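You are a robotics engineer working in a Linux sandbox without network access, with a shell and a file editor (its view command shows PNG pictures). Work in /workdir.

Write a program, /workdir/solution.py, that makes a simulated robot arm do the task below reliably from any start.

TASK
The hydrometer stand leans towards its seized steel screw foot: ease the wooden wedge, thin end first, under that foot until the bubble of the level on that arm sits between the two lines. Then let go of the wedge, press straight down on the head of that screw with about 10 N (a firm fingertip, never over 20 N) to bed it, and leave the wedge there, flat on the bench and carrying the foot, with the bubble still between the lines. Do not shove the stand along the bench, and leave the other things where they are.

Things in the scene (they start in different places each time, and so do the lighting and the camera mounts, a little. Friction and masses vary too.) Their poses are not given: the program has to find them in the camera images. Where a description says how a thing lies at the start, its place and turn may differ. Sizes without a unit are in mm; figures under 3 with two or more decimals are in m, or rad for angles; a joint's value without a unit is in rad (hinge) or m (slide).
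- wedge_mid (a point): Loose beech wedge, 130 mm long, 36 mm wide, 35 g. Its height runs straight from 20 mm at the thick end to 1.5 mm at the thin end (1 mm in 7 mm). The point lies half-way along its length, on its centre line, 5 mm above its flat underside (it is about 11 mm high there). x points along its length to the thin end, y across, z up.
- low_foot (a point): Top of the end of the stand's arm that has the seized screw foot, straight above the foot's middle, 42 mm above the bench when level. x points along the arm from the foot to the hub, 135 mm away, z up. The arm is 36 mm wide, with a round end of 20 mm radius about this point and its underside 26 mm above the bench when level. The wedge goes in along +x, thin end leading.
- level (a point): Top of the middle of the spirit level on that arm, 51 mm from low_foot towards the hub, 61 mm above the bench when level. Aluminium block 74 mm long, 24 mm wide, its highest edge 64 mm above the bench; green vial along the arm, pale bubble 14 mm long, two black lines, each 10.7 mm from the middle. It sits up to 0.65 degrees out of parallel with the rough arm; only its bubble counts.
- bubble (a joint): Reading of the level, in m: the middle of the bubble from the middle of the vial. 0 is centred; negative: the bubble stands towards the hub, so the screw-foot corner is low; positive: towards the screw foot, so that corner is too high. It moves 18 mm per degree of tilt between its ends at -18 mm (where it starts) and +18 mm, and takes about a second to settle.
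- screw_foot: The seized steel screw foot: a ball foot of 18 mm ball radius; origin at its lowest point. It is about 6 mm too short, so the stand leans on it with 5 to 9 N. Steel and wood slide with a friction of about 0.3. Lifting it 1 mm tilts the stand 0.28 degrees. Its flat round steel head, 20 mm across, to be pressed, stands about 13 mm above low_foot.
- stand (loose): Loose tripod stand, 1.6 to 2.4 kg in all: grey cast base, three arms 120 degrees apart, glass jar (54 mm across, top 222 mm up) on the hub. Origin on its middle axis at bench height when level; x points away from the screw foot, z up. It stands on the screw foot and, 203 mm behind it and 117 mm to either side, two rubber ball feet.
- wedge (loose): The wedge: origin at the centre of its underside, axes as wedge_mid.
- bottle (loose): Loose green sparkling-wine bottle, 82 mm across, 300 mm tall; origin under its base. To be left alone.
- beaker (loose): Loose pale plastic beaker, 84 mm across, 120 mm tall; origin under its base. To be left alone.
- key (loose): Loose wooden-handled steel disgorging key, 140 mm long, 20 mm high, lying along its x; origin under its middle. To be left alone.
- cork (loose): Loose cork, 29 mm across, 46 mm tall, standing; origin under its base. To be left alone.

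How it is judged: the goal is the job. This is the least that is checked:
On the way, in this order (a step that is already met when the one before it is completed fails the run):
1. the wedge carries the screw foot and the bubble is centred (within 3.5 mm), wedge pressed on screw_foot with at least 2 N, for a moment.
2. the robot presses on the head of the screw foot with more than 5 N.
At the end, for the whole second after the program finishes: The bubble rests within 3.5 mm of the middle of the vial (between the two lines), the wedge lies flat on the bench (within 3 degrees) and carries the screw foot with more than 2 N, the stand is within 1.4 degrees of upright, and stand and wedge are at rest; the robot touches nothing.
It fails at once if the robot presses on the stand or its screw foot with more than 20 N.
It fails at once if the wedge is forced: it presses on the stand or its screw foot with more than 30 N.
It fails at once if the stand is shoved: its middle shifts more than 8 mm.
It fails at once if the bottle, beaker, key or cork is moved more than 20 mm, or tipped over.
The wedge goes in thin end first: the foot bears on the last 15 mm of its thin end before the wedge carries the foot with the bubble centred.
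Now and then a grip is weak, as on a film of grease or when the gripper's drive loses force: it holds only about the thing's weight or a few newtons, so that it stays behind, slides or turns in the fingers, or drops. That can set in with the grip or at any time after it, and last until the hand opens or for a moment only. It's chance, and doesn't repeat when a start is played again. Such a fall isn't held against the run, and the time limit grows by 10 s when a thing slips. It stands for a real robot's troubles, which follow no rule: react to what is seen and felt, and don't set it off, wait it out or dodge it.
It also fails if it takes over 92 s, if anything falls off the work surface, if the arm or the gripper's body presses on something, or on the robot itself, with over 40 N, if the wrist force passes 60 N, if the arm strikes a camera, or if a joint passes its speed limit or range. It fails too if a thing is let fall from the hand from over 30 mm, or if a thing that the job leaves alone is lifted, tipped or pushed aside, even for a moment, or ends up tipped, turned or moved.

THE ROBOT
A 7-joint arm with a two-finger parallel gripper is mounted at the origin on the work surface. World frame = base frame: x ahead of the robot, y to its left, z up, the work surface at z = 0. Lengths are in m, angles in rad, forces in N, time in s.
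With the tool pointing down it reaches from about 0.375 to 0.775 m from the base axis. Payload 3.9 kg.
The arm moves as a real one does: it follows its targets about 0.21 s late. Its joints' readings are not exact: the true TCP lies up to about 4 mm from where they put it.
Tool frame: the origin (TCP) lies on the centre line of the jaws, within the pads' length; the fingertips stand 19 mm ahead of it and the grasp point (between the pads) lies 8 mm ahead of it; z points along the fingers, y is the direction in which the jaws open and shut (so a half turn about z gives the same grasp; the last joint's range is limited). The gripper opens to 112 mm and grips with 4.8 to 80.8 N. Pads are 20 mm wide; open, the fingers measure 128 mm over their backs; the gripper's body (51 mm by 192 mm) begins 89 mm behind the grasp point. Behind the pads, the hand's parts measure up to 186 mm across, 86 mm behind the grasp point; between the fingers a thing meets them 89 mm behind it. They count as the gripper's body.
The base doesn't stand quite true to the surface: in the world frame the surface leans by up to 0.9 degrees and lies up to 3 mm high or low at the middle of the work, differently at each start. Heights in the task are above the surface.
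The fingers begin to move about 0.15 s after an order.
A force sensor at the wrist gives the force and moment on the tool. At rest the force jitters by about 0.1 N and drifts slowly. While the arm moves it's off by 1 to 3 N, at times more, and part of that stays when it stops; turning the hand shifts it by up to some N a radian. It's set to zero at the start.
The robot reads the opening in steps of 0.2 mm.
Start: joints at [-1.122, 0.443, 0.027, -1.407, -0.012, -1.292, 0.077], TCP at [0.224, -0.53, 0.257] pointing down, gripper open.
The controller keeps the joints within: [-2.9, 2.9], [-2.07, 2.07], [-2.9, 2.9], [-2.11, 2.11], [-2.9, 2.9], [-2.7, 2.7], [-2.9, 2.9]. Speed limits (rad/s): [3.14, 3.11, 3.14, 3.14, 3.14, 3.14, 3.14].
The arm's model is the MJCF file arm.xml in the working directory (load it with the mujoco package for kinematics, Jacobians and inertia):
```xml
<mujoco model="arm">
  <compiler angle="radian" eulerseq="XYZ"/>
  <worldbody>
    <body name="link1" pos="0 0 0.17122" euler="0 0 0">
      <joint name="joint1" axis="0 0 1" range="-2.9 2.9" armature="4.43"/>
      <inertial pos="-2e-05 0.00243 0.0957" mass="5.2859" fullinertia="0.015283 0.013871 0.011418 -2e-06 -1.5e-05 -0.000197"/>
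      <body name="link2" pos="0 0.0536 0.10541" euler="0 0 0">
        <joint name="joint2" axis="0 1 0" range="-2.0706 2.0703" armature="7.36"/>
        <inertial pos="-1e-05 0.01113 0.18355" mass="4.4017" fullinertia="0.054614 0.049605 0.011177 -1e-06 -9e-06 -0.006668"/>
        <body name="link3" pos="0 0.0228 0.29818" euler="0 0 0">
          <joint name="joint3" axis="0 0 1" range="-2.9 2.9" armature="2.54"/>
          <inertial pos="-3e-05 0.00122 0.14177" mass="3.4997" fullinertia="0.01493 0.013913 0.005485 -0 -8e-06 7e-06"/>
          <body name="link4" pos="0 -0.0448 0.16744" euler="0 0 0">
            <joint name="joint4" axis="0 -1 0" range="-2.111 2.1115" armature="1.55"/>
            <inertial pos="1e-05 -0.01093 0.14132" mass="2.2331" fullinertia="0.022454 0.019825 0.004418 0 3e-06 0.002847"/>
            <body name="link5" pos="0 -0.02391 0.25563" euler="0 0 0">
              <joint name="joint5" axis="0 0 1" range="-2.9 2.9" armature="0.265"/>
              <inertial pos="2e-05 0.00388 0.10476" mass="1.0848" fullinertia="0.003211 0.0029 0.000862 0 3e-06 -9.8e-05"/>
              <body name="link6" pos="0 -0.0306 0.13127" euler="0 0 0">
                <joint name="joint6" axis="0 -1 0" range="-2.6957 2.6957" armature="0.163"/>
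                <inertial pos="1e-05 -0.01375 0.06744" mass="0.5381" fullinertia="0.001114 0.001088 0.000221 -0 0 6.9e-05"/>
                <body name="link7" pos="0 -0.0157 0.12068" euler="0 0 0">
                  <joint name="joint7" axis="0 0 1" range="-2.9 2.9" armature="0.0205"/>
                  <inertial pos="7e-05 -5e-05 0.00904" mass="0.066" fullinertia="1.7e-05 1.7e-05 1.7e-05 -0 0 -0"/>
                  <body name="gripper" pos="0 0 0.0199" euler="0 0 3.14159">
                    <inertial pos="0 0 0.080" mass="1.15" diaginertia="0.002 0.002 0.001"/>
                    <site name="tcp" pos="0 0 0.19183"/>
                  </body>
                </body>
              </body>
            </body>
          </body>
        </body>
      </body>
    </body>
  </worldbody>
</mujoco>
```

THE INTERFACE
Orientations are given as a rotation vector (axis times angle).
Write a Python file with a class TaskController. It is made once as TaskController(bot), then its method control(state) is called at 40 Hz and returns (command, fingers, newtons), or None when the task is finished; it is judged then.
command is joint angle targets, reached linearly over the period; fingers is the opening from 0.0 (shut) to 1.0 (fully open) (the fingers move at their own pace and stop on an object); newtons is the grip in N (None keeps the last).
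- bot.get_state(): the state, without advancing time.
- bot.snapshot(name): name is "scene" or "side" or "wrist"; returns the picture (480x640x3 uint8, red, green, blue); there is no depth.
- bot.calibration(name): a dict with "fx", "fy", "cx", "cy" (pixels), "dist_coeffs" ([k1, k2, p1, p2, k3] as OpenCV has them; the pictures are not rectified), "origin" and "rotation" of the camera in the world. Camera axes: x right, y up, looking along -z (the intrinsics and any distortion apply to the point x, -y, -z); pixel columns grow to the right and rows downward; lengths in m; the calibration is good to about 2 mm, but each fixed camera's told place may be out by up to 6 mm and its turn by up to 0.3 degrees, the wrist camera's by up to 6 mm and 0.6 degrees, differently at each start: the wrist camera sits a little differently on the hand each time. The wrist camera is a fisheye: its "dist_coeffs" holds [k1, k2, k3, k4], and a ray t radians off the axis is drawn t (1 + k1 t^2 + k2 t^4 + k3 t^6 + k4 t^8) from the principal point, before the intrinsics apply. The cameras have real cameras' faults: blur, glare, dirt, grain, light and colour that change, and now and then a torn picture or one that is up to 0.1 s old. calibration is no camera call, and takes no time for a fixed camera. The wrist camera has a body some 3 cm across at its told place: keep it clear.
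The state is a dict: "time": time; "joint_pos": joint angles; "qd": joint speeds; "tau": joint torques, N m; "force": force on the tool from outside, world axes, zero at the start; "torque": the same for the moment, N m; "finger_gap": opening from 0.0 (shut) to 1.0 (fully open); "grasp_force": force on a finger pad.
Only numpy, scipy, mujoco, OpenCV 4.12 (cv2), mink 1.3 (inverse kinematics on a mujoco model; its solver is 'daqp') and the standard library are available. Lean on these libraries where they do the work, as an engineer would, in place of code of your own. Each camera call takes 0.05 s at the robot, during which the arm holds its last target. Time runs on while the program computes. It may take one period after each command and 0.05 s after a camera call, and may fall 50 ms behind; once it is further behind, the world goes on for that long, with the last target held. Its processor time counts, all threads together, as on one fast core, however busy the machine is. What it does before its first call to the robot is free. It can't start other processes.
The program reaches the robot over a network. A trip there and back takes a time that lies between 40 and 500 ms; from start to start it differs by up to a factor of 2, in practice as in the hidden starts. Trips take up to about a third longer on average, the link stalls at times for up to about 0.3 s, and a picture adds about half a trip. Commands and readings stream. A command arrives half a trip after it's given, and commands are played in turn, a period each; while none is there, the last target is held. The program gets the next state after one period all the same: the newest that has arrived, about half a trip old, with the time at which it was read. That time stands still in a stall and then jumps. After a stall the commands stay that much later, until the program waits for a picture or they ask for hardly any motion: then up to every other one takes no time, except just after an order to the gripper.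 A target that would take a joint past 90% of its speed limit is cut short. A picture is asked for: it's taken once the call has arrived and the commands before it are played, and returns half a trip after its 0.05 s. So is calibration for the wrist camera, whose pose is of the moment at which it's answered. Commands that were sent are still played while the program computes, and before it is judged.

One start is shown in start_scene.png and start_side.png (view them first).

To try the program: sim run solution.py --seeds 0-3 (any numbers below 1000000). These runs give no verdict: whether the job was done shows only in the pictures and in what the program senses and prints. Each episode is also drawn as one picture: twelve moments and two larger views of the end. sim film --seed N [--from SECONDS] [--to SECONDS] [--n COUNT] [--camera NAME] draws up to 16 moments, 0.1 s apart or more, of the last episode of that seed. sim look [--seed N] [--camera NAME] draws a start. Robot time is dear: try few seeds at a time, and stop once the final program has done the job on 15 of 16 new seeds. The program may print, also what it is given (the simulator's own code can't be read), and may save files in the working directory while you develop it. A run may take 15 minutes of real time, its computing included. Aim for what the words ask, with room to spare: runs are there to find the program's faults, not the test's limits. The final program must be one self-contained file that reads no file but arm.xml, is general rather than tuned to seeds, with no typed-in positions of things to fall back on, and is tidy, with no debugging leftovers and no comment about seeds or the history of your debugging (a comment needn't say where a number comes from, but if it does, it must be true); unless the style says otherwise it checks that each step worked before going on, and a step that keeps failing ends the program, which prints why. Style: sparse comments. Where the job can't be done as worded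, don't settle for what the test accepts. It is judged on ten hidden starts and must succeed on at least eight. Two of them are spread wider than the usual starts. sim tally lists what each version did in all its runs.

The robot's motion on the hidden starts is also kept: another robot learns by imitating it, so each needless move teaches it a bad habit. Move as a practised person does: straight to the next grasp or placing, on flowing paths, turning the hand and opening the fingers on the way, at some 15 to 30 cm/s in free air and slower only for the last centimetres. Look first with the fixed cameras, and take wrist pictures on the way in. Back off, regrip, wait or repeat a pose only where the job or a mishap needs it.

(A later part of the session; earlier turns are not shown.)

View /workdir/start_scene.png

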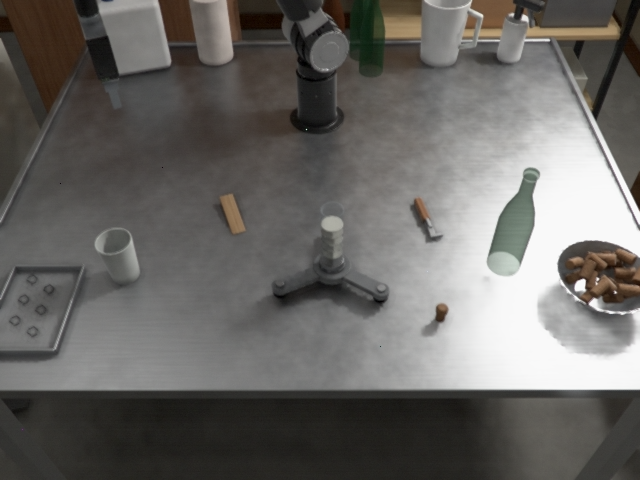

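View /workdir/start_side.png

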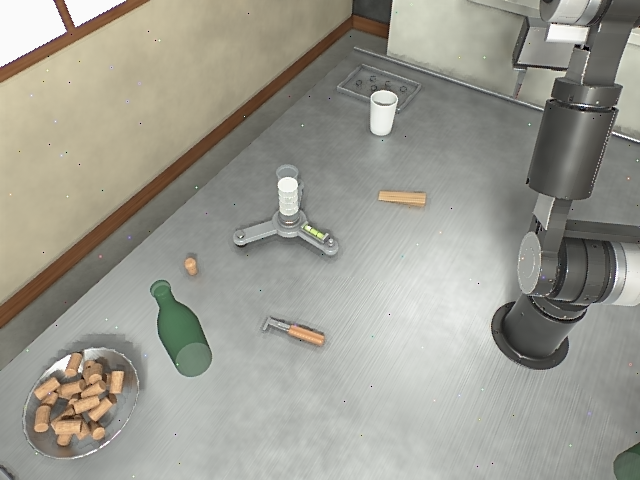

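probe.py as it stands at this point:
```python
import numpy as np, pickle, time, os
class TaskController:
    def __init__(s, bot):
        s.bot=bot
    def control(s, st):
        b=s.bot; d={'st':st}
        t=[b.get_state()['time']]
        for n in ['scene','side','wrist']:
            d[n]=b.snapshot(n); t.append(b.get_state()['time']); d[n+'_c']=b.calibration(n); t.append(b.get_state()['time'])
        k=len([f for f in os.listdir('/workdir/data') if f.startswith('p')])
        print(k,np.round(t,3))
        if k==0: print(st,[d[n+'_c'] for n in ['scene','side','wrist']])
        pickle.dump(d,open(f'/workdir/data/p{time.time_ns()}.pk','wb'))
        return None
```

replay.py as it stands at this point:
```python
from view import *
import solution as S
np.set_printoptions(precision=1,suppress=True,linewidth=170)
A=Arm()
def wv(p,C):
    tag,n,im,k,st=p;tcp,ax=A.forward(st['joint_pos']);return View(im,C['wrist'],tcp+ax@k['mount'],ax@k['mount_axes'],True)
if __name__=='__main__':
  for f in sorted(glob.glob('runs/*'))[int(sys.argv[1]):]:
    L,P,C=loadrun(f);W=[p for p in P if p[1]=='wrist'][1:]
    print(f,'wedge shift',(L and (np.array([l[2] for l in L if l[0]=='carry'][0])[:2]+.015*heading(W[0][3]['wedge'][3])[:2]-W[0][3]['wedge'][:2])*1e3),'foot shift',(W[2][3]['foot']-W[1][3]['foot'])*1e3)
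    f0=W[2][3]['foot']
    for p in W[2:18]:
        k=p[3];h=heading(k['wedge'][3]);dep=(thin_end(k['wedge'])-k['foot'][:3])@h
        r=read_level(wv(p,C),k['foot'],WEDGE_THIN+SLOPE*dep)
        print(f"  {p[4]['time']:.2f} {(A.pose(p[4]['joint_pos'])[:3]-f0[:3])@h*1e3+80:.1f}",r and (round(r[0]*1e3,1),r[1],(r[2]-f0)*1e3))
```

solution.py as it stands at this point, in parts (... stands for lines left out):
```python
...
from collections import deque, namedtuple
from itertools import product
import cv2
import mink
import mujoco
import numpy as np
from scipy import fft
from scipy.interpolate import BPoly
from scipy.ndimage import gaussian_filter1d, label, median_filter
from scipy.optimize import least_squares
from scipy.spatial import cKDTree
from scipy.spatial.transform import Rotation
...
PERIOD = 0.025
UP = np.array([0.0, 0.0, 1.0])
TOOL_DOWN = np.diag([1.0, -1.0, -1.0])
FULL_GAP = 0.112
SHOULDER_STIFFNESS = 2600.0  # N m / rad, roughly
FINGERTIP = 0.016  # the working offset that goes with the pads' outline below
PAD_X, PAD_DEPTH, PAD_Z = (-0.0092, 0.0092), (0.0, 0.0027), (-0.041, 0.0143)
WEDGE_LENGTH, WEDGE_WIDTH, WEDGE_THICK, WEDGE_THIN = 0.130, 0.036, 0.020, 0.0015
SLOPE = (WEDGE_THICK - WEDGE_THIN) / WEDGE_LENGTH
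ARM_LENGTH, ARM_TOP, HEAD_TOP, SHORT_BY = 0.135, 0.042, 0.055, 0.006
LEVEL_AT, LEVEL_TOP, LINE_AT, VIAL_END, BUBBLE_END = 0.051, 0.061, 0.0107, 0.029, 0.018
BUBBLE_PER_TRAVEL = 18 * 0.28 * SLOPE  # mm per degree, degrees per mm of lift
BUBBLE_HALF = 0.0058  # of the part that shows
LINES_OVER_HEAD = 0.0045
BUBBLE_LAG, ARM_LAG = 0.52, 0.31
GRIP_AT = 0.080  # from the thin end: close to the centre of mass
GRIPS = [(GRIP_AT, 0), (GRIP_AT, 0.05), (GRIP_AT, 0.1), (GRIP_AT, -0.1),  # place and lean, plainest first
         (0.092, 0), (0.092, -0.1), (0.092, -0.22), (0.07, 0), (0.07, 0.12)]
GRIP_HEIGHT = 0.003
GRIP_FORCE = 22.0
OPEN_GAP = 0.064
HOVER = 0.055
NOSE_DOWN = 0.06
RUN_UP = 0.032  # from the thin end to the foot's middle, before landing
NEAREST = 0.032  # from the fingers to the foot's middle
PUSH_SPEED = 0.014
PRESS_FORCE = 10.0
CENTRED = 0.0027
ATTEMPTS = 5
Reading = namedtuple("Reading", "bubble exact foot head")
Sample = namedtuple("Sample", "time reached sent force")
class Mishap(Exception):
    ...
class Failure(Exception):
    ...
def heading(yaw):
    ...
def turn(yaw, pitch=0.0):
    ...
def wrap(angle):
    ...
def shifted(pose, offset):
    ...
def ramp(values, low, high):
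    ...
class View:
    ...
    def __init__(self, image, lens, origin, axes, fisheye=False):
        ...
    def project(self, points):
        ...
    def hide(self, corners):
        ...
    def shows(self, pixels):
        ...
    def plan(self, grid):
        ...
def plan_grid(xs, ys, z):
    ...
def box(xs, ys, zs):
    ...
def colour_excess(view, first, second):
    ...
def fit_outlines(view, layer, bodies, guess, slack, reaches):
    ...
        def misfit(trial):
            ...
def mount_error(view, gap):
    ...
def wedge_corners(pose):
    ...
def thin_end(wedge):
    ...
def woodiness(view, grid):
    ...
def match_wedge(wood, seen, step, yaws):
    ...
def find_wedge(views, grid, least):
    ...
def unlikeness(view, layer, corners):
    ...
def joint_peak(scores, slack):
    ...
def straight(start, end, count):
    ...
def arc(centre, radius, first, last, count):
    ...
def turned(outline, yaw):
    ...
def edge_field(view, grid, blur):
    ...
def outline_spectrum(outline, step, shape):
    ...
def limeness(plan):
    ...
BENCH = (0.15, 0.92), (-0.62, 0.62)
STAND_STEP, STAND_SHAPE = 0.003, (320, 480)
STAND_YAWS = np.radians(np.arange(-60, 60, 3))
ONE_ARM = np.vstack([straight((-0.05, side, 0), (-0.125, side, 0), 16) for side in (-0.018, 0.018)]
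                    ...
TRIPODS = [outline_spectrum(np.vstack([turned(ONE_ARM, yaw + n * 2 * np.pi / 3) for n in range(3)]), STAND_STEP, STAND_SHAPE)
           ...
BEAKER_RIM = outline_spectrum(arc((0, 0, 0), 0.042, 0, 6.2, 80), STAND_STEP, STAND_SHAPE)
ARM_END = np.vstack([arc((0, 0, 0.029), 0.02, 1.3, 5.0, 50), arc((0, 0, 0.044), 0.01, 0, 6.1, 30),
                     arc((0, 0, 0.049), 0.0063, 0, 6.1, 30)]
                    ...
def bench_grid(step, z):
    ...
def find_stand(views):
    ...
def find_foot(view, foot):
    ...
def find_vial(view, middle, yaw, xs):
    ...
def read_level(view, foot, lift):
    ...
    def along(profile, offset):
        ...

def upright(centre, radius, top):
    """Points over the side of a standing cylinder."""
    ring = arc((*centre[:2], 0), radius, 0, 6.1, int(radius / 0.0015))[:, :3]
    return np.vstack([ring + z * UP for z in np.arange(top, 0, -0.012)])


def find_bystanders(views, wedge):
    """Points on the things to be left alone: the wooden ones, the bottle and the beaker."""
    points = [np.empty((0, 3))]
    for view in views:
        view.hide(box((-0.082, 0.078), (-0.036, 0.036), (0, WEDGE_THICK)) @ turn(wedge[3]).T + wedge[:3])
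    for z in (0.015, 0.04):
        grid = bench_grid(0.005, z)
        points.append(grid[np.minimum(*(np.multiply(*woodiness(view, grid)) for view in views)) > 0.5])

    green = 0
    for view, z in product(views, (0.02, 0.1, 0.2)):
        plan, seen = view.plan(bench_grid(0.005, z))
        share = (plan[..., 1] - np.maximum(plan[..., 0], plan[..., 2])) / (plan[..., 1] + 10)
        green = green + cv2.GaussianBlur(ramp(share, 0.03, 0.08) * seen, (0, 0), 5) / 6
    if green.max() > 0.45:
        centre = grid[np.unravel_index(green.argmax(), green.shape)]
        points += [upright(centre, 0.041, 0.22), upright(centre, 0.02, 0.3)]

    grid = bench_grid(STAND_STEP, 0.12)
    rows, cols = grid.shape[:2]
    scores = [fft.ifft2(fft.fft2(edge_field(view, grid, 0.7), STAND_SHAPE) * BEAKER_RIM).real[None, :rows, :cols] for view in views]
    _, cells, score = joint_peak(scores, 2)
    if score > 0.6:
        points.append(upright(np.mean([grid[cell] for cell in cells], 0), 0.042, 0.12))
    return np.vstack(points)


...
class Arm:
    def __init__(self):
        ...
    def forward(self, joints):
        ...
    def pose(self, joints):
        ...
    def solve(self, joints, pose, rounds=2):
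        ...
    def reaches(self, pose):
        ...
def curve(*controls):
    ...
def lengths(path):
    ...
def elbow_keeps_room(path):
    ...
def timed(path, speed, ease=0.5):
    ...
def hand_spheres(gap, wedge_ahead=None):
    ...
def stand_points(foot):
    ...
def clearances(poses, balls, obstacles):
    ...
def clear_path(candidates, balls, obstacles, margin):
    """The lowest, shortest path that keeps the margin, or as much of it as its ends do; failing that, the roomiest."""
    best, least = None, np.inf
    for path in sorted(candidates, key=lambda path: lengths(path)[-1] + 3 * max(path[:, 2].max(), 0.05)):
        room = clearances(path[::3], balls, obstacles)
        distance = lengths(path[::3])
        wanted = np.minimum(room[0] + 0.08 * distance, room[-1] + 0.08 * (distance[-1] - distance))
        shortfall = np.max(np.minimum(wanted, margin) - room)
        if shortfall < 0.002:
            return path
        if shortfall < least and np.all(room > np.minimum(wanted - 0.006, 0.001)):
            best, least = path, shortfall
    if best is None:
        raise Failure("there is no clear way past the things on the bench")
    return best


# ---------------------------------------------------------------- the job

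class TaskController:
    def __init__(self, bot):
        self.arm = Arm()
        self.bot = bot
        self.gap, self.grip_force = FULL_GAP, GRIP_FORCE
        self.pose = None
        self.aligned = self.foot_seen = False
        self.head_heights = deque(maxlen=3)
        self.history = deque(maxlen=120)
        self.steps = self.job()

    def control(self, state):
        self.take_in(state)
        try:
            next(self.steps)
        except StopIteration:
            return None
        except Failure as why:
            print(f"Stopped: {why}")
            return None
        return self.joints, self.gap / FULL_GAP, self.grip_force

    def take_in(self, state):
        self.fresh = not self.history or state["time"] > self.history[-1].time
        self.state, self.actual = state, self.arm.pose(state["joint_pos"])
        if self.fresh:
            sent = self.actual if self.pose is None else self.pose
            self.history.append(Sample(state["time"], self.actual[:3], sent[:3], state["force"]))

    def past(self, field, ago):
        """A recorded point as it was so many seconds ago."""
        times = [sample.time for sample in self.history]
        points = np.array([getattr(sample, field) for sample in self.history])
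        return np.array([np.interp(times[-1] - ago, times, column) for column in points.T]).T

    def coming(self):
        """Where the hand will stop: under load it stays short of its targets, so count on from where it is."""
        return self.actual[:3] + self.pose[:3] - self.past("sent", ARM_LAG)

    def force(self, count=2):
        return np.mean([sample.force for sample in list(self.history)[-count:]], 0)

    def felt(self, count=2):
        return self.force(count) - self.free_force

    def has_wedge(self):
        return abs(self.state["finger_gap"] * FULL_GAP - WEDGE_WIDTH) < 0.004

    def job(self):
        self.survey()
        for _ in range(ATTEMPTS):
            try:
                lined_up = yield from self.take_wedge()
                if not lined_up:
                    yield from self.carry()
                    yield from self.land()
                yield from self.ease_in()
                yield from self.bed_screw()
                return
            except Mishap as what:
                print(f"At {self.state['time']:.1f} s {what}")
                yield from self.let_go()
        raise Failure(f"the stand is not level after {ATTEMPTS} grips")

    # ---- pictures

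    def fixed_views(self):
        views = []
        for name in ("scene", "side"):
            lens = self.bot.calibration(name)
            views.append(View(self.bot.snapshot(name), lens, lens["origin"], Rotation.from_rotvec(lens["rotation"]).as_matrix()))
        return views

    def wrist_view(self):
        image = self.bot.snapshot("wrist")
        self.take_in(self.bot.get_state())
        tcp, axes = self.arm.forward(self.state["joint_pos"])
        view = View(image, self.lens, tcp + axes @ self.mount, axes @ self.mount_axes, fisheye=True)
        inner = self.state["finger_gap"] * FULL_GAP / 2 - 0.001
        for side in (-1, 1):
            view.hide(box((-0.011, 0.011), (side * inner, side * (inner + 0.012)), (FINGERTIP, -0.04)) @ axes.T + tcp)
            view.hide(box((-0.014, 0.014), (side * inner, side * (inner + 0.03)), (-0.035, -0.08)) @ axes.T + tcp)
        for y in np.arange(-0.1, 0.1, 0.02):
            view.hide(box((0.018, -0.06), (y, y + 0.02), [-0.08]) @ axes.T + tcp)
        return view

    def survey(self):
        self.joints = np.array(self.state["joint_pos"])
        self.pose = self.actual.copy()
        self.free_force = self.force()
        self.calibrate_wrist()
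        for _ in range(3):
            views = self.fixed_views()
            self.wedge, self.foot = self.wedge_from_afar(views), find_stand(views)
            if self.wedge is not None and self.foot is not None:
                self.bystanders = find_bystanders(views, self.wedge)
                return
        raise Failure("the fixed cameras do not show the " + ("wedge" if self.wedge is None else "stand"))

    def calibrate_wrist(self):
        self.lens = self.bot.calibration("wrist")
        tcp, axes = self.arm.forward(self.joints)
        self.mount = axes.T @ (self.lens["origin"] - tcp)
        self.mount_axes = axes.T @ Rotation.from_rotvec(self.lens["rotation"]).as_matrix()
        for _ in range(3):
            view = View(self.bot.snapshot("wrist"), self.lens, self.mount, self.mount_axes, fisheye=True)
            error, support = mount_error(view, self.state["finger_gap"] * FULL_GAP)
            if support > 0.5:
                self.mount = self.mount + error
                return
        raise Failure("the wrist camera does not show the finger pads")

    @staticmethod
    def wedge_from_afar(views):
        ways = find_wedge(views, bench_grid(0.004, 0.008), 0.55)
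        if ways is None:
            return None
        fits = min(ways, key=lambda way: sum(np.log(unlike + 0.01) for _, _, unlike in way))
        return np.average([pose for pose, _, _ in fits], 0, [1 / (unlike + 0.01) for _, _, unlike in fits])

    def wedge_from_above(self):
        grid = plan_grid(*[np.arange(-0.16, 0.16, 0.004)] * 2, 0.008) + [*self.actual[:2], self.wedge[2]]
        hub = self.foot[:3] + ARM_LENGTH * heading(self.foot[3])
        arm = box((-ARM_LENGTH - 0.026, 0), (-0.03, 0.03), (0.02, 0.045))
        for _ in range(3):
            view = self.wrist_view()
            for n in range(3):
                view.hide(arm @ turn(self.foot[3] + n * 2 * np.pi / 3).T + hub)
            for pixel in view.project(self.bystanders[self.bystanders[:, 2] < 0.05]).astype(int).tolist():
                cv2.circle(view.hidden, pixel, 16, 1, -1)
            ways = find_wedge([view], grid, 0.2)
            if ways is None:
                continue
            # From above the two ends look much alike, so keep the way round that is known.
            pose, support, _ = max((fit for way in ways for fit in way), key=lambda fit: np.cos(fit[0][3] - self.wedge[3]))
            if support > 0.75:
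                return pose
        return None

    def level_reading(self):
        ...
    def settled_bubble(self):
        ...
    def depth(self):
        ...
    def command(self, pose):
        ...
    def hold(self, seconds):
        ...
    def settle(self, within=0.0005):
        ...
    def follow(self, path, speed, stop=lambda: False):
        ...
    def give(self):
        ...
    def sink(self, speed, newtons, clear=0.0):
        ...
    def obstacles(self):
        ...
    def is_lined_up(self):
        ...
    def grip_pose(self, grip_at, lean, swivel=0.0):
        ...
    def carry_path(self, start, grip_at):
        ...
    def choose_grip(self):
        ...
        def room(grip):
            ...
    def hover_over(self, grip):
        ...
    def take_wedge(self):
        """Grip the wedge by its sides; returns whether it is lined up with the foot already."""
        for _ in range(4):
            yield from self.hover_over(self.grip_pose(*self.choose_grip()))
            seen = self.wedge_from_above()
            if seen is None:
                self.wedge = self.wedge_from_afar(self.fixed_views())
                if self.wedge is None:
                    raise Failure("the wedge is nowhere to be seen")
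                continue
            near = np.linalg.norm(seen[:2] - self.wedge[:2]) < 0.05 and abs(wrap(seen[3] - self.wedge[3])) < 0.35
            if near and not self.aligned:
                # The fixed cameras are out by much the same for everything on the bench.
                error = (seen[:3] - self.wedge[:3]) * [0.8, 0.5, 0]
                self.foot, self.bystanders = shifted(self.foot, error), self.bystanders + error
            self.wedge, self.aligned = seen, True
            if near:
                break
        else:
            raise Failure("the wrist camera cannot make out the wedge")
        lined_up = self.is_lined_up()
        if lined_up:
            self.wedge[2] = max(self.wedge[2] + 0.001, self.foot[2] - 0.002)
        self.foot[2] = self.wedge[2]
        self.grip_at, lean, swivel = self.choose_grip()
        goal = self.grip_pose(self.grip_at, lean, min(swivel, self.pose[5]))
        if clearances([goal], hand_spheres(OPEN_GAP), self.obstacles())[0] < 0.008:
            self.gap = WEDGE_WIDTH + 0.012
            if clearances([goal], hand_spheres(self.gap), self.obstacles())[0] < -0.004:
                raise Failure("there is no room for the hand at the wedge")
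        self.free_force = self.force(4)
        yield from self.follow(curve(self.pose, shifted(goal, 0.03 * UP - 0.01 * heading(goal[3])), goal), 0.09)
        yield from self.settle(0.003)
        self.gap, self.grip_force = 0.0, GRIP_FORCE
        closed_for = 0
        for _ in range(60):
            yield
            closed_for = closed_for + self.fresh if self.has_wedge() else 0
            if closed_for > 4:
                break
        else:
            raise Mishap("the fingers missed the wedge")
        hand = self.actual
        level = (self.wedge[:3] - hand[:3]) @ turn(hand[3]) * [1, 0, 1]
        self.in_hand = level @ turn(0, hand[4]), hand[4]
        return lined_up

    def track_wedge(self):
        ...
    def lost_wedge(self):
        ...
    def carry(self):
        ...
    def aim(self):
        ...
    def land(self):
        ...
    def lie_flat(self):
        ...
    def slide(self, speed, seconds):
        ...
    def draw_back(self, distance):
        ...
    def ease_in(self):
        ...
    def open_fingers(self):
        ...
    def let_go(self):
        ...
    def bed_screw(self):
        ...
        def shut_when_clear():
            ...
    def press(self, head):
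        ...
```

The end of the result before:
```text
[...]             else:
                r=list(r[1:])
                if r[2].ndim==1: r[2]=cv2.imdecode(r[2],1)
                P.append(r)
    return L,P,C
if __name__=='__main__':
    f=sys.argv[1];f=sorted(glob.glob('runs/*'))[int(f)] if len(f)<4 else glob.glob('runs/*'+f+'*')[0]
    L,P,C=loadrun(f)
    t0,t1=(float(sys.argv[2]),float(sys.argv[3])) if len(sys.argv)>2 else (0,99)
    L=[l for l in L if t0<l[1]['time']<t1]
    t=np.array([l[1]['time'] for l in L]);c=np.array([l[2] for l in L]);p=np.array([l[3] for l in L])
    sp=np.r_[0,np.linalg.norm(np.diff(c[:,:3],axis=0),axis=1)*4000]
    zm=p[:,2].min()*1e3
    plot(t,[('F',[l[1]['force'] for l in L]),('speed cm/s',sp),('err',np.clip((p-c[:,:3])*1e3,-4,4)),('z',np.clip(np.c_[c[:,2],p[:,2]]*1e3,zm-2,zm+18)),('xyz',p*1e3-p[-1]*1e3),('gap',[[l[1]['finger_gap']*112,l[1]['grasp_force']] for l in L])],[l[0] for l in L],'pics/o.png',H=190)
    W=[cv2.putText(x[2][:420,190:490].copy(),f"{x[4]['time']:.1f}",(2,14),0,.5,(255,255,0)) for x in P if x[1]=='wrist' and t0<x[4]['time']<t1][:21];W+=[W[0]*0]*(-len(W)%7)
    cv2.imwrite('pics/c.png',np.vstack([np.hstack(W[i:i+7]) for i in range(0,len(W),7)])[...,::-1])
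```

```bash
cd /workdir && sim run probe.py --seeds 309 | head -3; sed -n 300,382p solution.py; cat ld.py; ls data | wc -l; ls runs | wc -l
```

```text
seed 309: ran (1.74 s)
  peaks (forces smoothed over 0.04 s; joint_speed as a share of its limit): {'wrist_N': 0.15, 'joint_speed': 0.0}
  printed:
    return np.conj(fft.fft2(stencil / len(outline)))


def limeness(plan):
    r, g, b = np.moveaxis(plan, -1, 0)
    return (g - 0.25 * r - 0.75 * b) / (g + 20)


BENCH = (0.15, 0.92), (-0.62, 0.62)
STAND_STEP, STAND_SHAPE = 0.003, (320, 480)
STAND_YAWS = np.radians(np.arange(-60, 60, 3))
ONE_ARM = np.vstack([straight((-0.05, side, 0), (-0.125, side, 0), 16) for side in (-0.018, 0.018)]
                    + [arc((-ARM_LENGTH, 0, 0), 0.02, 1.65, 4.65, 13)])
TRIPODS = [outline_spectrum(np.vstack([turned(ONE_ARM, yaw + n * 2 * np.pi / 3) for n in range(3)]), STAND_STEP, STAND_SHAPE)
           for yaw in STAND_YAWS]
BEAKER_RIM = outline_spectrum(arc((0, 0, 0), 0.042, 0, 6.2, 80), STAND_STEP, STAND_SHAPE)
ARM_END = np.vstack([arc((0, 0, 0.029), 0.02, 1.3, 5.0, 50), arc((0, 0, 0.044), 0.01, 0, 6.1, 30),
                     arc((0, 0, 0.049), 0.0063, 0, 6.1, 30)]
                    + [straight((x, -0.011, 0.058), (x, 0.011, 0.058), 14) for x in (0.014, 0.022)]
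                    + [straight((0.015, y, 0.058), (0.021, y, 0.058), 6) for y in (-0.012, 0.012)])


def bench_grid(step, z):
    return plan_grid(*(np.arange(*span, step) for span in BENCH), z)


def find_stand(views):
    """(x, y, 0, yaw) of the screw foot: a tripod's outline that has the green vial on one arm."""
    grid = bench_grid(STAND_STEP, ARM_TOP - 0.003)
    rows, cols = grid.shape[:2]
    spectra = [fft.fft2(edge_field(view, grid, 0.7), STAND_SHAPE) for view in views]
    scores = [np.array([fft.ifft2(spectrum * tripod).real[:rows, :cols] for tripod in TRIPODS]) for spectrum in spectra]
    patch = plan_grid(np.linspace(-0.02, 0.02, 21) + LEVEL_AT - ARM_LENGTH, np.linspace(-0.018, 0.018, 19), 0.014)
    for _ in range(4):
        k, cells, score = joint_peak(scores, 2)
        yaws = STAND_YAWS[k] + np.array([0, 2, -2]) * np.pi / 3
        lime = np.zeros(3)
        for view, cell in zip(views, cells):
            for n, yaw in enumerate(yaws):
                across = limeness(view.plan(patch @ turn(yaw).T + grid[cell])[0]).mean(0)
                lime[n] += max(across[4:-4].max() - max(across[0], across[-1]), 0)
        if score > 0.35 and lime.max() > 0.06:
            yaw = yaws[lime.argmax()]
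            foot = np.mean([grid[cell] for cell in cells], 0) - ARM_LENGTH * heading(yaw)
            return np.array([foot[0], foot[1], 0.0, yaw])
        for one, (i, j) in zip(scores, cells):
            one[:, max(i - 10, 0):i + 10, max(j - 10, 0):j + 10] = 0
    return None


def find_foot(view, foot):
    """The screw foot's place from a close view of the arm's end, or None."""
    step, half, height = 0.0006, 96, 0.045
    outline = turned(ARM_END, foot[3])
    for reach in (38, 6):
        centre = foot[:3] + height * UP
        rays = outline[:, :3] + foot[:3] - view.origin
        flat = view.origin + rays * ((centre - view.origin)[2] / rays[:, 2:]) - centre
        field = edge_field(view, plan_grid(*[np.arange(-half, half) * step] * 2, 0) + centre, 1.3)
        score = fft.ifft2(fft.fft2(field) * outline_spectrum(np.c_[flat, outline[:, 3:]], step, field.shape)).real
        score = score[half - reach:half + reach + 1, half - reach:half + reach + 1]
        i, j = np.unravel_index(score.argmax(), score.shape)
        foot = shifted(foot, np.array([i - reach, j - reach, 0]) * step)
    return foot if score.max() > 0.25 else None


def find_vial(view, middle, yaw, xs):
    """The vial's centre line, as a point and a yaw, near the given one; or None."""
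    ys = np.arange(-0.02, 0.02, 0.0005)
    plan, seen = view.plan(plan_grid(xs, ys, 0) @ turn(yaw).T + middle)
    green = cv2.GaussianBlur(plan @ np.float32([-0.55, 1, -0.45]), (3, 7), 0)
    green = (green - np.median(green, 1, keepdims=True)) * seen
    peak = green.max(1, keepdims=True)
    vial = (green > 0.35 * peak) & (peak > max(0.12 * peak.max(), 3))
    first, last = vial.argmax(1), len(ys) - 1 - vial[:, ::-1].argmax(1)
    rows = np.flatnonzero((vial.sum(1) > 19) & (last - first < 32) & (np.abs(xs) < VIAL_END + 0.005))
    if len(rows) < 50:
        return None
    centres = (ys[first[rows]] + ys[last[rows]]) / 2
    skew = np.cov(xs[rows], centres, bias=True)[0, 1] / (xs[rows].var() + 2e-5)
    return middle + np.median(centres - skew * xs[rows]) * turn(yaw)[:, 1], yaw + skew


import pickle,glob,numpy as np,cv2
def load(f):
    L=[];P=[]
    with open(f,'rb') as h:
        while 1:
            try:r=pickle.load(h)
            except Exception:break
            (L if r[0]=='log' else P).append(r[1:])
    return L,P
def plot(t,series,tags,path,W=1800,H=200):
    rows=[]
    for name,Y in series:
        Y=np.array(Y).reshape(len(t),-1);im=np.full((H,W,3),255,'u1');lo,hi=Y.min(),Y.max()+1e-9
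        X=lambda a:((a-t[0])/(t[-1]-t[0])*(W-60)+55)
        for v in np.linspace(lo,hi,6):
            y=int(H-10-(v-lo)/(hi-lo)*(H-25));cv2.line(im,(55,y),(W,y),(225,)*3);cv2.putText(im,f'{v:.1f}',(0,y),0,.4,(0,0,0))
        for i in range(len(t)):
            if i==0 or tags[i]!=tags[i-1]: x=int(X(t[i]));cv2.line(im,(x,0),(x,H),(200,)*3);cv2.putText(im,f'{tags[i]} {t[i]:.1f}',(x,10),0,.35,(0,0,0))
        for k in range(Y.shape[1]): cv2.polylines(im,[np.c_[X(t),H-10-(Y[:,k]-lo)/(hi-lo)*(H-25)].astype('i4')],False,[(0,0,255),(0,150,0),(255,0,0),(0,0,0)][k])
        cv2.putText(im,name,(60,30),0,.5,(0,0,0));rows.append(im)
    cv2.imwrite(path,np.vstack(rows))
25
21
```

```bash
cd /workdir && cat > t15.py <<'E'
from replay import *
def V(D): return [View(D[n],D[n+'_c'],D[n+'_c']['origin'],Rotation.from_rotvec(D[n+'_c']['rotation']).as_matrix()) for n in('scene','side')]
def hide_stand(view,foot):
    hub=foot[:3]+ARM_LENGTH*heading(foot[3])
    for n in range(3): view.hide(box((-ARM_LENGTH-.026,0),(-.024,.024),(.022,.045))@turn(foot[3]+n*2*np.pi/3).T+hub)
    view.hide(upright(hub,.033,.225));view.hide(upright(hub,.048,.05))
DS=[pickle.load(open(f,'rb')) for f in sorted(glob.glob('data/p*'))]
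for f in sorted(glob.glob('runs/*')):
    L,P,C=loadrun(f);D={}
    for p in P[::-1]:
        if p[1]!='wrist' and p[4]['time']<3: D[p[1]]=p[2];D[p[1]+'_c']=C[p[1]]
    if len(D)==4: DS.insert(0,D)
if __name__=='__main__':
  for D in DS:
    vs=V(D);foot=find_stand(vs);out=''
    for h in(0,1):
        if h:[hide_stand(v,foot) for v in vs]
        ways=find_wedge(vs,bench_grid(.004,.008),.55)
        c=[sum(np.log(u+.01) for _,_,u in w) for w in ways];w=ways[np.argmin(c)]
        out+=f' | {w[0][0][:2]*1e3} {np.degrees(wrap(w[0][0][3])):6.1f} {np.degrees(wrap(w[1][0][3])):6.1f} m={abs(c[0]-c[1]):.2f}'
    print(foot[:2]*1e3,round(np.degrees(foot[3])),out)
  print(ways)
  ims=[]
  for k,v in enumerate(vs):
    c=v.project(ways[0][k][0][:3]).astype(int);im=D[['scene','side'][k]].copy();im[v.hidden>0]//=2
    im=cv2.resize(im[c[1]-40:c[1]+40,c[0]-40:c[0]+40],None,fx=8,fy=8,interpolation=cv2.INTER_CUBIC)
    for w,col in zip(ways,[(255,0,0),(0,255,255)]):
        cv2.polylines(im,[cv2.convexHull(((v.project(wedge_corners(w[k][0]))-c+40.5)*8).astype('i4'))],True,col)
    ims.append(im)
  cv2.imwrite('pics/o.png',np.hstack(ims)[...,::-1])
E
python t15.py
```

View /workdir/pics/o.png

```text
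[486. 142.] 0  | [ 490.9 -176. ]   44.1   44.9 m=2.66 | [ 490.9 -176. ]   44.1   44.9 m=2.66
[484.5  76.4] -21  | [ 513.3 -382.5]  -11.0   -9.8 m=2.37 | [ 513.3 -382.5]  -11.0   -9.8 m=2.37
[ 549.2 -159.1] 3  | [486.6 145.6]  -35.4  -33.1 m=1.70 | [486.6 145.6]  -35.4  -33.1 m=1.70
[496.2  48.1] 24  | [464.9 371.7]   -5.9   -5.2 m=2.25 | [464.9 371.7]   -5.9   -5.2 m=2.25
[516.7 153.1] -6  | [551.9 273.7]   30.5   30.7 m=1.78 | [551.9 273.7]   30.5   30.7 m=1.78
[496.5  58.4] 12  | [ 519.7 -324.5]  -46.6  -45.6 m=2.59 | [ 519.7 -324.5]  -46.6  -45.6 m=2.59
[477.8 110.5] 33  | [ 457.2 -232.9]    0.3    1.7 m=2.37 | [ 457.2 -232.9]    0.3    1.7 m=2.37
[586.6 -12.1] -15  | [ 547. -161.]   40.5   40.6 m=2.02 | [ 547. -161.]   40.5   40.6 m=2.01
[453.2  27.9] 9  | [531.3 214.8]  -24.2  -24.7 m=0.62 | [573.3 196.4]  -24.2  -25.0 m=0.39
[474.    3.6] 21  | [482.1 344.8]   50.0   51.1 m=2.41 | [482.1 344.8]   50.0   51.1 m=2.41
[453.2  27.9] 9  | [531.3 214.8]  -24.2  -24.7 m=0.62 | [573.3 196.4]  -24.2  -25.0 m=0.39
[522.   38.9] -21  | [571.4 346.3]  -25.1  -24.2 m=1.54 | [571.4 346.3]  -25.1  -24.2 m=1.54
[ 489.7 -125.9] -6  | [565.3 356.4]   23.9   25.8 m=2.13 | [565.3 356.4]   23.9   25.8 m=2.13
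[578.1 -20.3] -18  | [582.  269.8]    0.8    2.5 m=1.80 | [582.  269.8]    0.8    2.5 m=1.80
[538.7 -13.9] -9  | [ 401.2 -301. ]  -15.8  -15.6 m=1.53 | [ 401.2 -301. ]  -15.8  -15.6 m=1.53
[519.   71.5] 0  | [ 441.1 -242.2]   40.2   39.1 m=2.42 | [ 441.1 -242.2]   40.2   39.1 m=2.42
[469.5 110.1] -12  | [523.4 203.3]  -28.3  -25.3 m=1.85 | [523.3 203. ]  -28.4  -25.3 m=1.72
[584.1 -34.7] 18  | [ 510.6 -314.7]    6.4   10.1 m=1.55 | [ 510.6 -314.7]    6.4   10.1 m=1.55
[552.2   5.1] -3  | [ 556.9 -220.8]  -20.2  -18.6 m=2.01 | [ 556.9 -220.8]  -20.2  -18.6 m=2.01
[466.5  36.6] 21  | [547.  275.9]   15.7   17.2 m=2.54 | [546.9 276.1]   16.0   17.2 m=2.58
[519.  -24.9] -12  | [ 485.7 -333.2]  -38.7  -37.2 m=2.48 | [ 485.7 -333.2]  -38.7  -37.2 m=2.48
[552.2   5.1] -3  | [ 557.5 -220.6]  -20.8  -18.9 m=2.22 | [ 557.5 -220.6]  -20.8  -18.9 m=2.22
[519.  -24.9] -12  | [ 485.9 -333.2]  -37.7  -37.4 m=2.61 | [ 485.9 -333.2]  -37.7  -37.4 m=2.61
[466.5  36.6] 21  | [547.  275.9]   15.7   17.4 m=2.58 | [547.  276.1]   16.1   17.4 m=2.61
[584.1 -34.7] 18  | [ 510.6 -314.6]    6.4   10.2 m=1.60 | [ 510.6 -314.6]    6.4   10.2 m=1.60
[578.1 -20.3] -18  | [581.9 269.9]    0.1    2.6 m=2.72 | [581.9 269.9]    0.1    2.6 m=2.72
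[519.   71.5] 0  | [ 441.  -242.2]   39.9   39.0 m=2.40 | [ 441.  -242.2]   39.9   39.0 m=2.40
[538.7 -13.9] -9  | [ 401.7 -301.2]  -14.7  -15.6 m=1.72 | [ 401.7 -301.2]  -14.7  -15.6 m=1.72
[469.5 110.1] -12  | [523.7 203.3]  -28.4  -25.2 m=1.78 | [523.3 203. ]  -28.7  -25.2 m=1.66
[532.6 -24.1] -15  | [414.9 214.4]  -29.8  -27.7 m=2.65 | [414.9 214.4]  -29.8  -27.7 m=2.65
[477.8 110.5] 33  | [ 457.4 -232.9]    0.4    1.7 m=2.25 | [ 457.4 -232.9]    0.4    1.7 m=2.25
[496.5  58.4] 12  | [ 519.7 -324.8]  -46.7  -45.9 m=2.64 | [ 519.7 -324.8]  -46.7  -45.9 m=2.64
[460.8  11.4] -36  | [478.7 184.7]   -0.3    1.0 m=1.34 | [478.7 184.7]   -0.3    1.0 m=1.34
[484.5  77.9] -21  | [ 513.5 -382.4]  -10.7  -10.8 m=2.37 | [ 513.5 -382.4]  -10.7  -10.8 m=2.37
[ 489.7 -125.9] -6  | [565.5 356.5]   23.7   25.8 m=2.11 | [565.5 356.5]   23.7   25.8 m=2.11
[ 549.2 -159.1] 3  | [486.5 145.6]  -35.3  -32.0 m=1.57 | [486.5 145.6]  -35.3  -32.0 m=1.57
[496.2  48.1] 24  | [464.6 371.6]   -5.9   -5.3 m=2.15 | [464.6 371.6]   -5.9   -5.3 m=2.15
[516.7 153.1] -6  | [551.8 273.7]   30.5   30.7 m=1.73 | [551.8 273.7]   30.5   30.7 m=1.73
[586.6 -12.1] -15  | [ 546.8 -161. ]   40.5   40.6 m=2.00 | [ 546.8 -161. ]   40.5   40.6 m=1.98
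[522.   38.9] -21  | [571.2 346.3]  -25.4  -24.1 m=1.37 | [571.2 346.3]  -25.4  -24.1 m=1.37
[483.1  59.1] 15  | [ 574.3 -191.1]  -10.5   -9.4 m=2.06 | [ 574.3 -191.1]  -10.5   -9.4 m=2.06
[533.7 -15.3] 27  | [ 551.2 -197.5]  -21.6  -22.5 m=2.39 | [ 551.2 -197.5]  -21.6  -22.5 m=2.39
[453.2  27.9] 9  | [531.2 215.1]  -24.6  -24.9 m=0.61 | [573.6 195.5]  -25.4  -25.0 m=0.33
[474.    6.6] 21  | [482.3 344.8]   49.8   50.5 m=2.31 | [482.3 344.8]   49.8   50.5 m=2.31
[ 462.7 -128.9] -6  | [ 529.6 -275.1] -146.1 -133.5 m=0.55 | [ 581.6 -239.3]   35.1   39.1 m=1.46
[[(array([ 0.6, -0.2, -0. ,  0.6,  0. ]), np.float64(1.0), np.float64(0.01206410426864224)), (array([ 0.6, -0.2, -0. ,  0.7, -0. ]), np.float64(1.0), np.float64(0.04148274756265247))], [(array([ 0.6, -0.2,  0. , -2.5,  0. ]), np.float64(1.0), np.float64(0.04667864664375987)), (array([ 0.6, -0.2,  0. , -2.4, -0. ]), np.float64(0.92), np.float64(0.07654845064946658))]]
```

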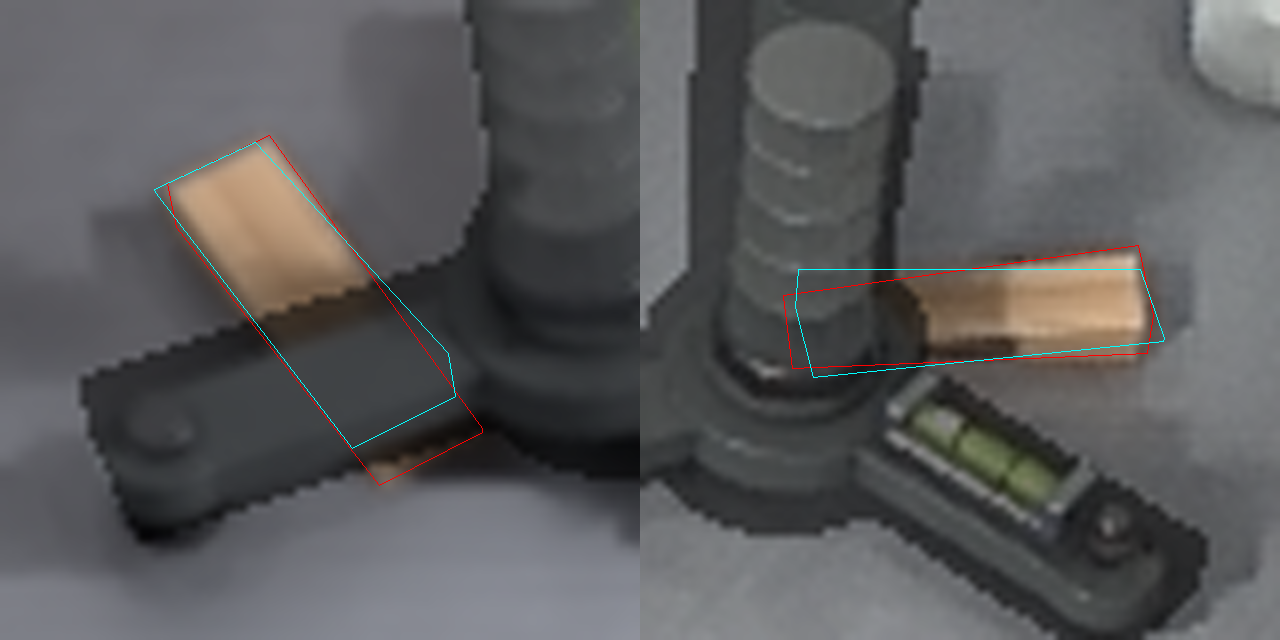

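```bash
cd /workdir && cat > t16.py <<'E'
from t15 import *
rows=[]
D=[D for D in DS if abs(find_stand(V(D))[0]-.4532)<.001][-1]
for h in (0,1):
  vs=V(D);foot=find_stand(vs)
  if h:[hide_stand(v,foot) for v in vs]
  ways=find_wedge(vs,bench_grid(.004,.008),.55);ims=[];print([[(w[0][:4]*1e3,w[1],w[2]) for w in x] for x in ways])
  for k,v in enumerate(vs):
    c=v.project(np.array([.54,.21,0])).astype(int);im=D[['scene','side'][k]].copy();im[v.hidden>0]//=2
    im=cv2.resize(im[c[1]-70:c[1]+70,c[0]-70:c[0]+70],None,fx=4,fy=4,interpolation=cv2.INTER_CUBIC)
    for w,col in zip(ways,[(255,0,0),(0,255,255)]):
        cv2.polylines(im,[cv2.convexHull(((v.project(wedge_corners(w[k][0]))-c+70.5)*4).astype('i4'))],True,col)
    ims.append(im)
  rows.append(np.hstack(ims))
cv2.imwrite('pics/o.png',np.vstack(rows)[...,::-1])
E
python t16.py
```

View /workdir/pics/o.png

```text
[[(array([ 533.3,  213.8,   -0. , 2734.2]), np.float64(0.85), np.float64(0.16093403044401067)), (array([ 561.2,  198.5,   -0. , 2741. ]), np.float64(0.8571428571428571), np.float64(0.07376685562670937))], [(array([ 531.2,  215.1,    0. , -429.7]), np.float64(0.75), np.float64(0.24368260606681524)), (array([ 567.4,  195.8,    0. , -434.3]), np.float64(1.0), np.float64(0.02066040284584214))]]
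[[(array([ 557.4,  202.9,    0. , 2729.3]), np.float64(1.0), np.float64(0.02292087984367197)), (array([ 567.2,  195.8,    0. , 2744.7]), np.float64(1.0), np.float64(0.020785997016220414))], [(array([ 573.6,  195.5,   -0. , -443.7]), np.float64(1.0), np.float64(0.02024337452488645)), (array([ 567.4,  195.8,    0. , -435.7]), np.float64(1.0), np.float64(0.014008143820453123))]]
```

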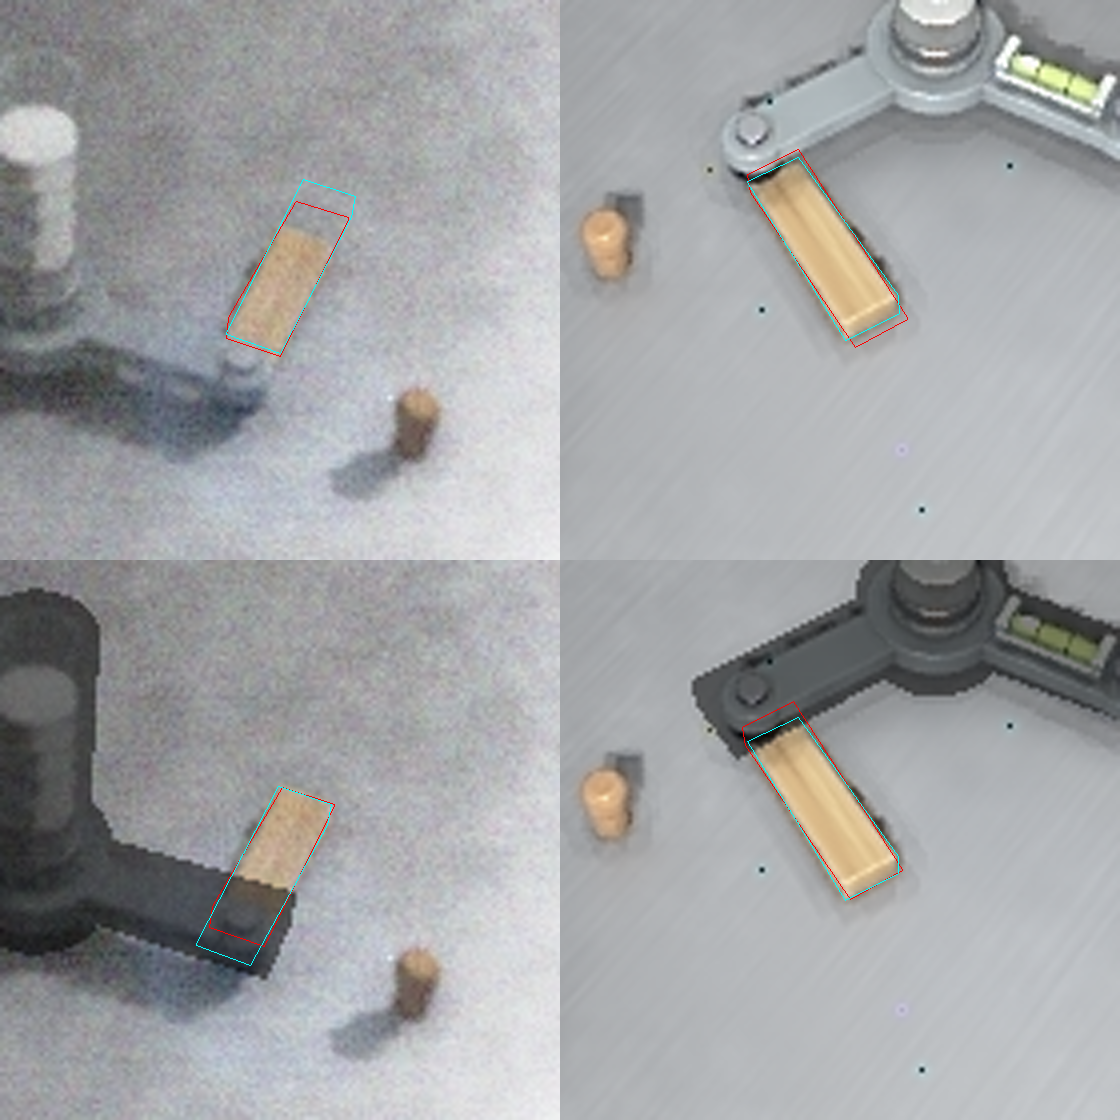

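```bash
cd /workdir && python - <<'E'
s=open('solution.py').read()
def R(a,b):
    global s
    assert s.count(a)==1,a
    s=s.replace(a,b)
R('''def find_bystanders(views, wedge):''','''def hide_stand(view, foot):
    hub = foot[:3] + ARM_LENGTH * heading(foot[3])
    side = 0.03 if view.fisheye else 0.024
    for n in range(3):
        view.hide(box((-ARM_LENGTH - 0.026, 0), (-side, side), (0.02, 0.045)) @ turn(foot[3] + n * 2 * np.pi / 3).T + hub)
    view.hide(upright(hub, 0.048, 0.05))
    if not view.fisheye:
        view.hide(upright(hub, 0.033, 0.225))


def find_bystanders(views, wedge):''')
R('''            self.wedge, self.foot = self.wedge_from_afar(views), find_stand(views)
            if self.wedge is not None and self.foot is not None:
                self.bystanders = find_bystanders(views, self.wedge)
                return
        raise Failure("the fixed cameras do not show the " + ("wedge" if self.wedge is None else "stand"))''',
'''            self.foot = find_stand(views)
            self.wedge = None if self.foot is None else self.wedge_from_afar(views, self.foot[3])
            if self.wedge is not None:
                self.bystanders = find_bystanders(views, self.wedge)
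                return
        raise Failure("the fixed cameras do not show the " + ("stand" if self.foot is None else "wedge"))''')
R('''    @staticmethod
    def wedge_from_afar(views):
        ways''','''    def wedge_from_afar(self, views, likely_yaw):
        """The likely yaw settles which end is which only where the pictures leave it open."""
        for view in views:
            hide_stand(view, self.foot)
        ways''')
R("sum(np.log(unlike + 0.01) for _, _, unlike in way))","sum(np.log(unlike + 0.01) - 0.2 * np.cos(pose[3] - likely_yaw) for pose, _, unlike in way))")
R('''        hub = self.foot[:3] + ARM_LENGTH * heading(self.foot[3])
        arm = box((-ARM_LENGTH - 0.026, 0), (-0.03, 0.03), (0.02, 0.045))
        for _ in range(3):
            view = self.wrist_view()
            for n in range(3):
                view.hide(arm @ turn(self.foot[3] + n * 2 * np.pi / 3).T + hub)
''','''        for _ in range(3):
            view = self.wrist_view()
            hide_stand(view, self.foot)
''')
R("self.wedge_from_afar(self.fixed_views())","self.wedge_from_afar(self.fixed_views(), self.wedge[3])")
open('solution.py','w').write(s)
E
cat > t17.py <<'E'
from t15 import *
import v_e,time
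for D in DS[-25:]:
    c=TaskController(None);c.take_in(DS[-1]['st']);c.pose=c.actual.copy();vs=V(D);c.foot=find_stand(vs);c.wedge=c.wedge_from_afar(vs,c.foot[3]);c.bystanders=find_bystanders(vs,c.wedge)
    old=v_e.find_bystanders(V(D),c.wedge);t=time.process_time()
    try:
        g=c.choose_grip();p=c.grip_pose(*g);path=c.carry_path(p,g[0])
        r=[clearances([p,shifted(p,HOVER*UP)],hand_spheres(OPEN_GAP),c.obstacles())*1e3,clearances(path,hand_spheres(.036,g[0]),c.obstacles()).min()*1e3,path[:,2].max()*1e3]
    except Failure as e: g=r=e
    print(c.wedge[:4]*1e3,len(old),len(c.bystanders),g,r,round(time.process_time()-t,2))
E
python t17.py
```

```text
[ 489.3 -330.4    0.  -663.4] 1423 1420 (0.08, 0, np.float64(-0.2)) [array([40., 40.]), np.float64(11.695069004535357), np.float64(29.57381725458838)] 0.09
[ 559.1 -221.1    0.  -348.1] 1469 1469 (0.08, 0, np.float64(0.0)) [array([40., 40.]), np.float64(11.471783625871128), np.float64(29.574053676711134)] 0.07
[ 489.2 -330.4    0.  -656.4] 1421 1415 (0.08, 0, np.float64(-0.2)) [array([40., 40.]), np.float64(11.695413138526245), np.float64(29.57384600341907)] 0.09
[545.2 276.1   0.  289.2] 1509 1509 (0.08, 0, np.float64(-1.0)) [array([40., 40.]), np.float64(10.96724460598194), np.float64(29.57406309126838)] 0.18
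[ 508.6 -314.9    0.   126.1] 1364 1364 (0.08, 0, np.float64(0.0)) [array([40., 40.]), np.float64(11.232302597443201), np.float64(32.59409278109385)] 0.05
[586.  269.6   0.   15.8] 1454 1454 (0.08, 0, np.float64(0.0)) [array([40., 40.]), np.float64(11.01555366823891), np.float64(32.594295183174786)] 0.06
[ 441.1 -242.3    0.   691.6] 1353 1353 (0.08, 0, np.float64(-0.2)) [array([40., 40.]), np.float64(11.061897097825605), np.float64(32.593823947868586)] 0.05
[ 401.2 -297.9    0.  -259.9] 1353 1353 (0.08, 0, np.float64(-0.2)) [array([40., 40.]), np.float64(11.07451646157524), np.float64(32.59391070539223)] 0.06
[ 527.2  201.4    0.  -483.2] 1354 1354 (0.08, 0, np.float64(-0.4)) [array([32.8, 40. ]), np.float64(10.880516808976632), np.float64(29.574165390108735)] 0.08
[ 413.4  212.8    0.  -501.2] 1371 1370 (0.08, 0, np.float64(0.0)) [array([40., 40.]), np.float64(11.254072599667708), np.float64(32.59406974924223)] 0.05
[ 452.8 -235.6    0.    16.5] 1459 1458 (0.08, 0, np.float64(-0.4)) [array([40., 40.]), np.float64(11.313398931983194), np.float64(32.59359317045823)] 0.04
[ 519.9 -320.4    0.  -809.1] 1358 1358 (0.08, 0, np.float64(-0.4)) [array([40., 40.]), np.float64(11.014206986103629), np.float64(29.57352495921918)] 0.05
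[479.7 185.9   0.   -1.5] 1387 1387 (0.08, 0, np.float64(-0.6000000000000001)) [array([40., 40.]), np.float64(10.98498967444018), np.float64(29.57427446792079)] 0.05
[ 516.6 -381.7    0.  -187.3] 1399 1399 (0.08, 0, np.float64(-1.0)) [array([40., 40.]), np.float64(10.821208359637128), np.float64(29.573855846715695)] 0.28
[571.2 355.6   0.  432.9] 1406 1406 (0.08, 0, np.float64(-0.4)) [array([24.1, 31.2]), np.float64(10.807363637059531), np.float64(29.57433249563484)] 0.06
[ 486.9  144.     0.  -596. ] 1358 1358 (0.08, 0, np.float64(0.0)) [array([40., 40.]), np.float64(10.943662843097846), np.float64(32.59354490068155)] 0.05
[468.3 369.9   0.  -98.1] 1510 1510 (0.08, 0, np.float64(-0.6000000000000001)) [array([40., 40.]), np.float64(10.869116270897182), np.float64(32.59396547199052)] 0.14
[557.9 275.7   0.  535. ] 1399 1399 (0.08, 0, np.float64(0.0)) [array([39.7, 39.7]), np.float64(10.975653251756832), np.float64(29.574202769569638)] 0.09
[ 548.7 -153.8    0.   707.8] 1271 1271 (0.08, 0, np.float64(0.0)) [array([40., 40.]), np.float64(10.921618184897255), np.float64(32.59303594964363)] 0.07
[ 578.8  339.2    0.  -426.6] 1391 1386 (0.08, 0, np.float64(0.0)) [array([21.5, 21.5]), np.float64(10.96015069334787), np.float64(32.59375079053482)] 0.05
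[ 577.3 -197.     0.  -173.5] 1384 1384 (0.08, 0, np.float64(-0.6000000000000001)) [array([40., 40.]), np.float64(10.873619727006421), np.float64(29.57368757773548)] 0.05
[ 555.4 -196.5    0.  -384.6] 1389 1389 (0.08, 0, np.float64(0.0)) [array([40., 40.]), np.float64(11.729214675261682), np.float64(29.573450490978434)] 0.06
[ 570.1  195.7    0.  -439.2] 1363 1363 (0.08, 0, np.float64(-1.0)) [array([40., 40.]), np.float64(-9.480589398454814), np.float64(29.573528588265972)] 0.18
[483.1 345.7   0.  876. ] 1393 1393 (0.08, 0, np.float64(-0.8)) [array([40., 40.]), np.float64(11.668500181555505), np.float64(29.574350787843947)] 0.15
[ 579.1 -236.    -0.   633.1] 1389 1389 (0.08, -0.1, np.float64(-1.0)) [array([ 2.8, 19.5]), np.float64(-8.337578194838985), np.float64(99.55727015825217)] 0.58
```

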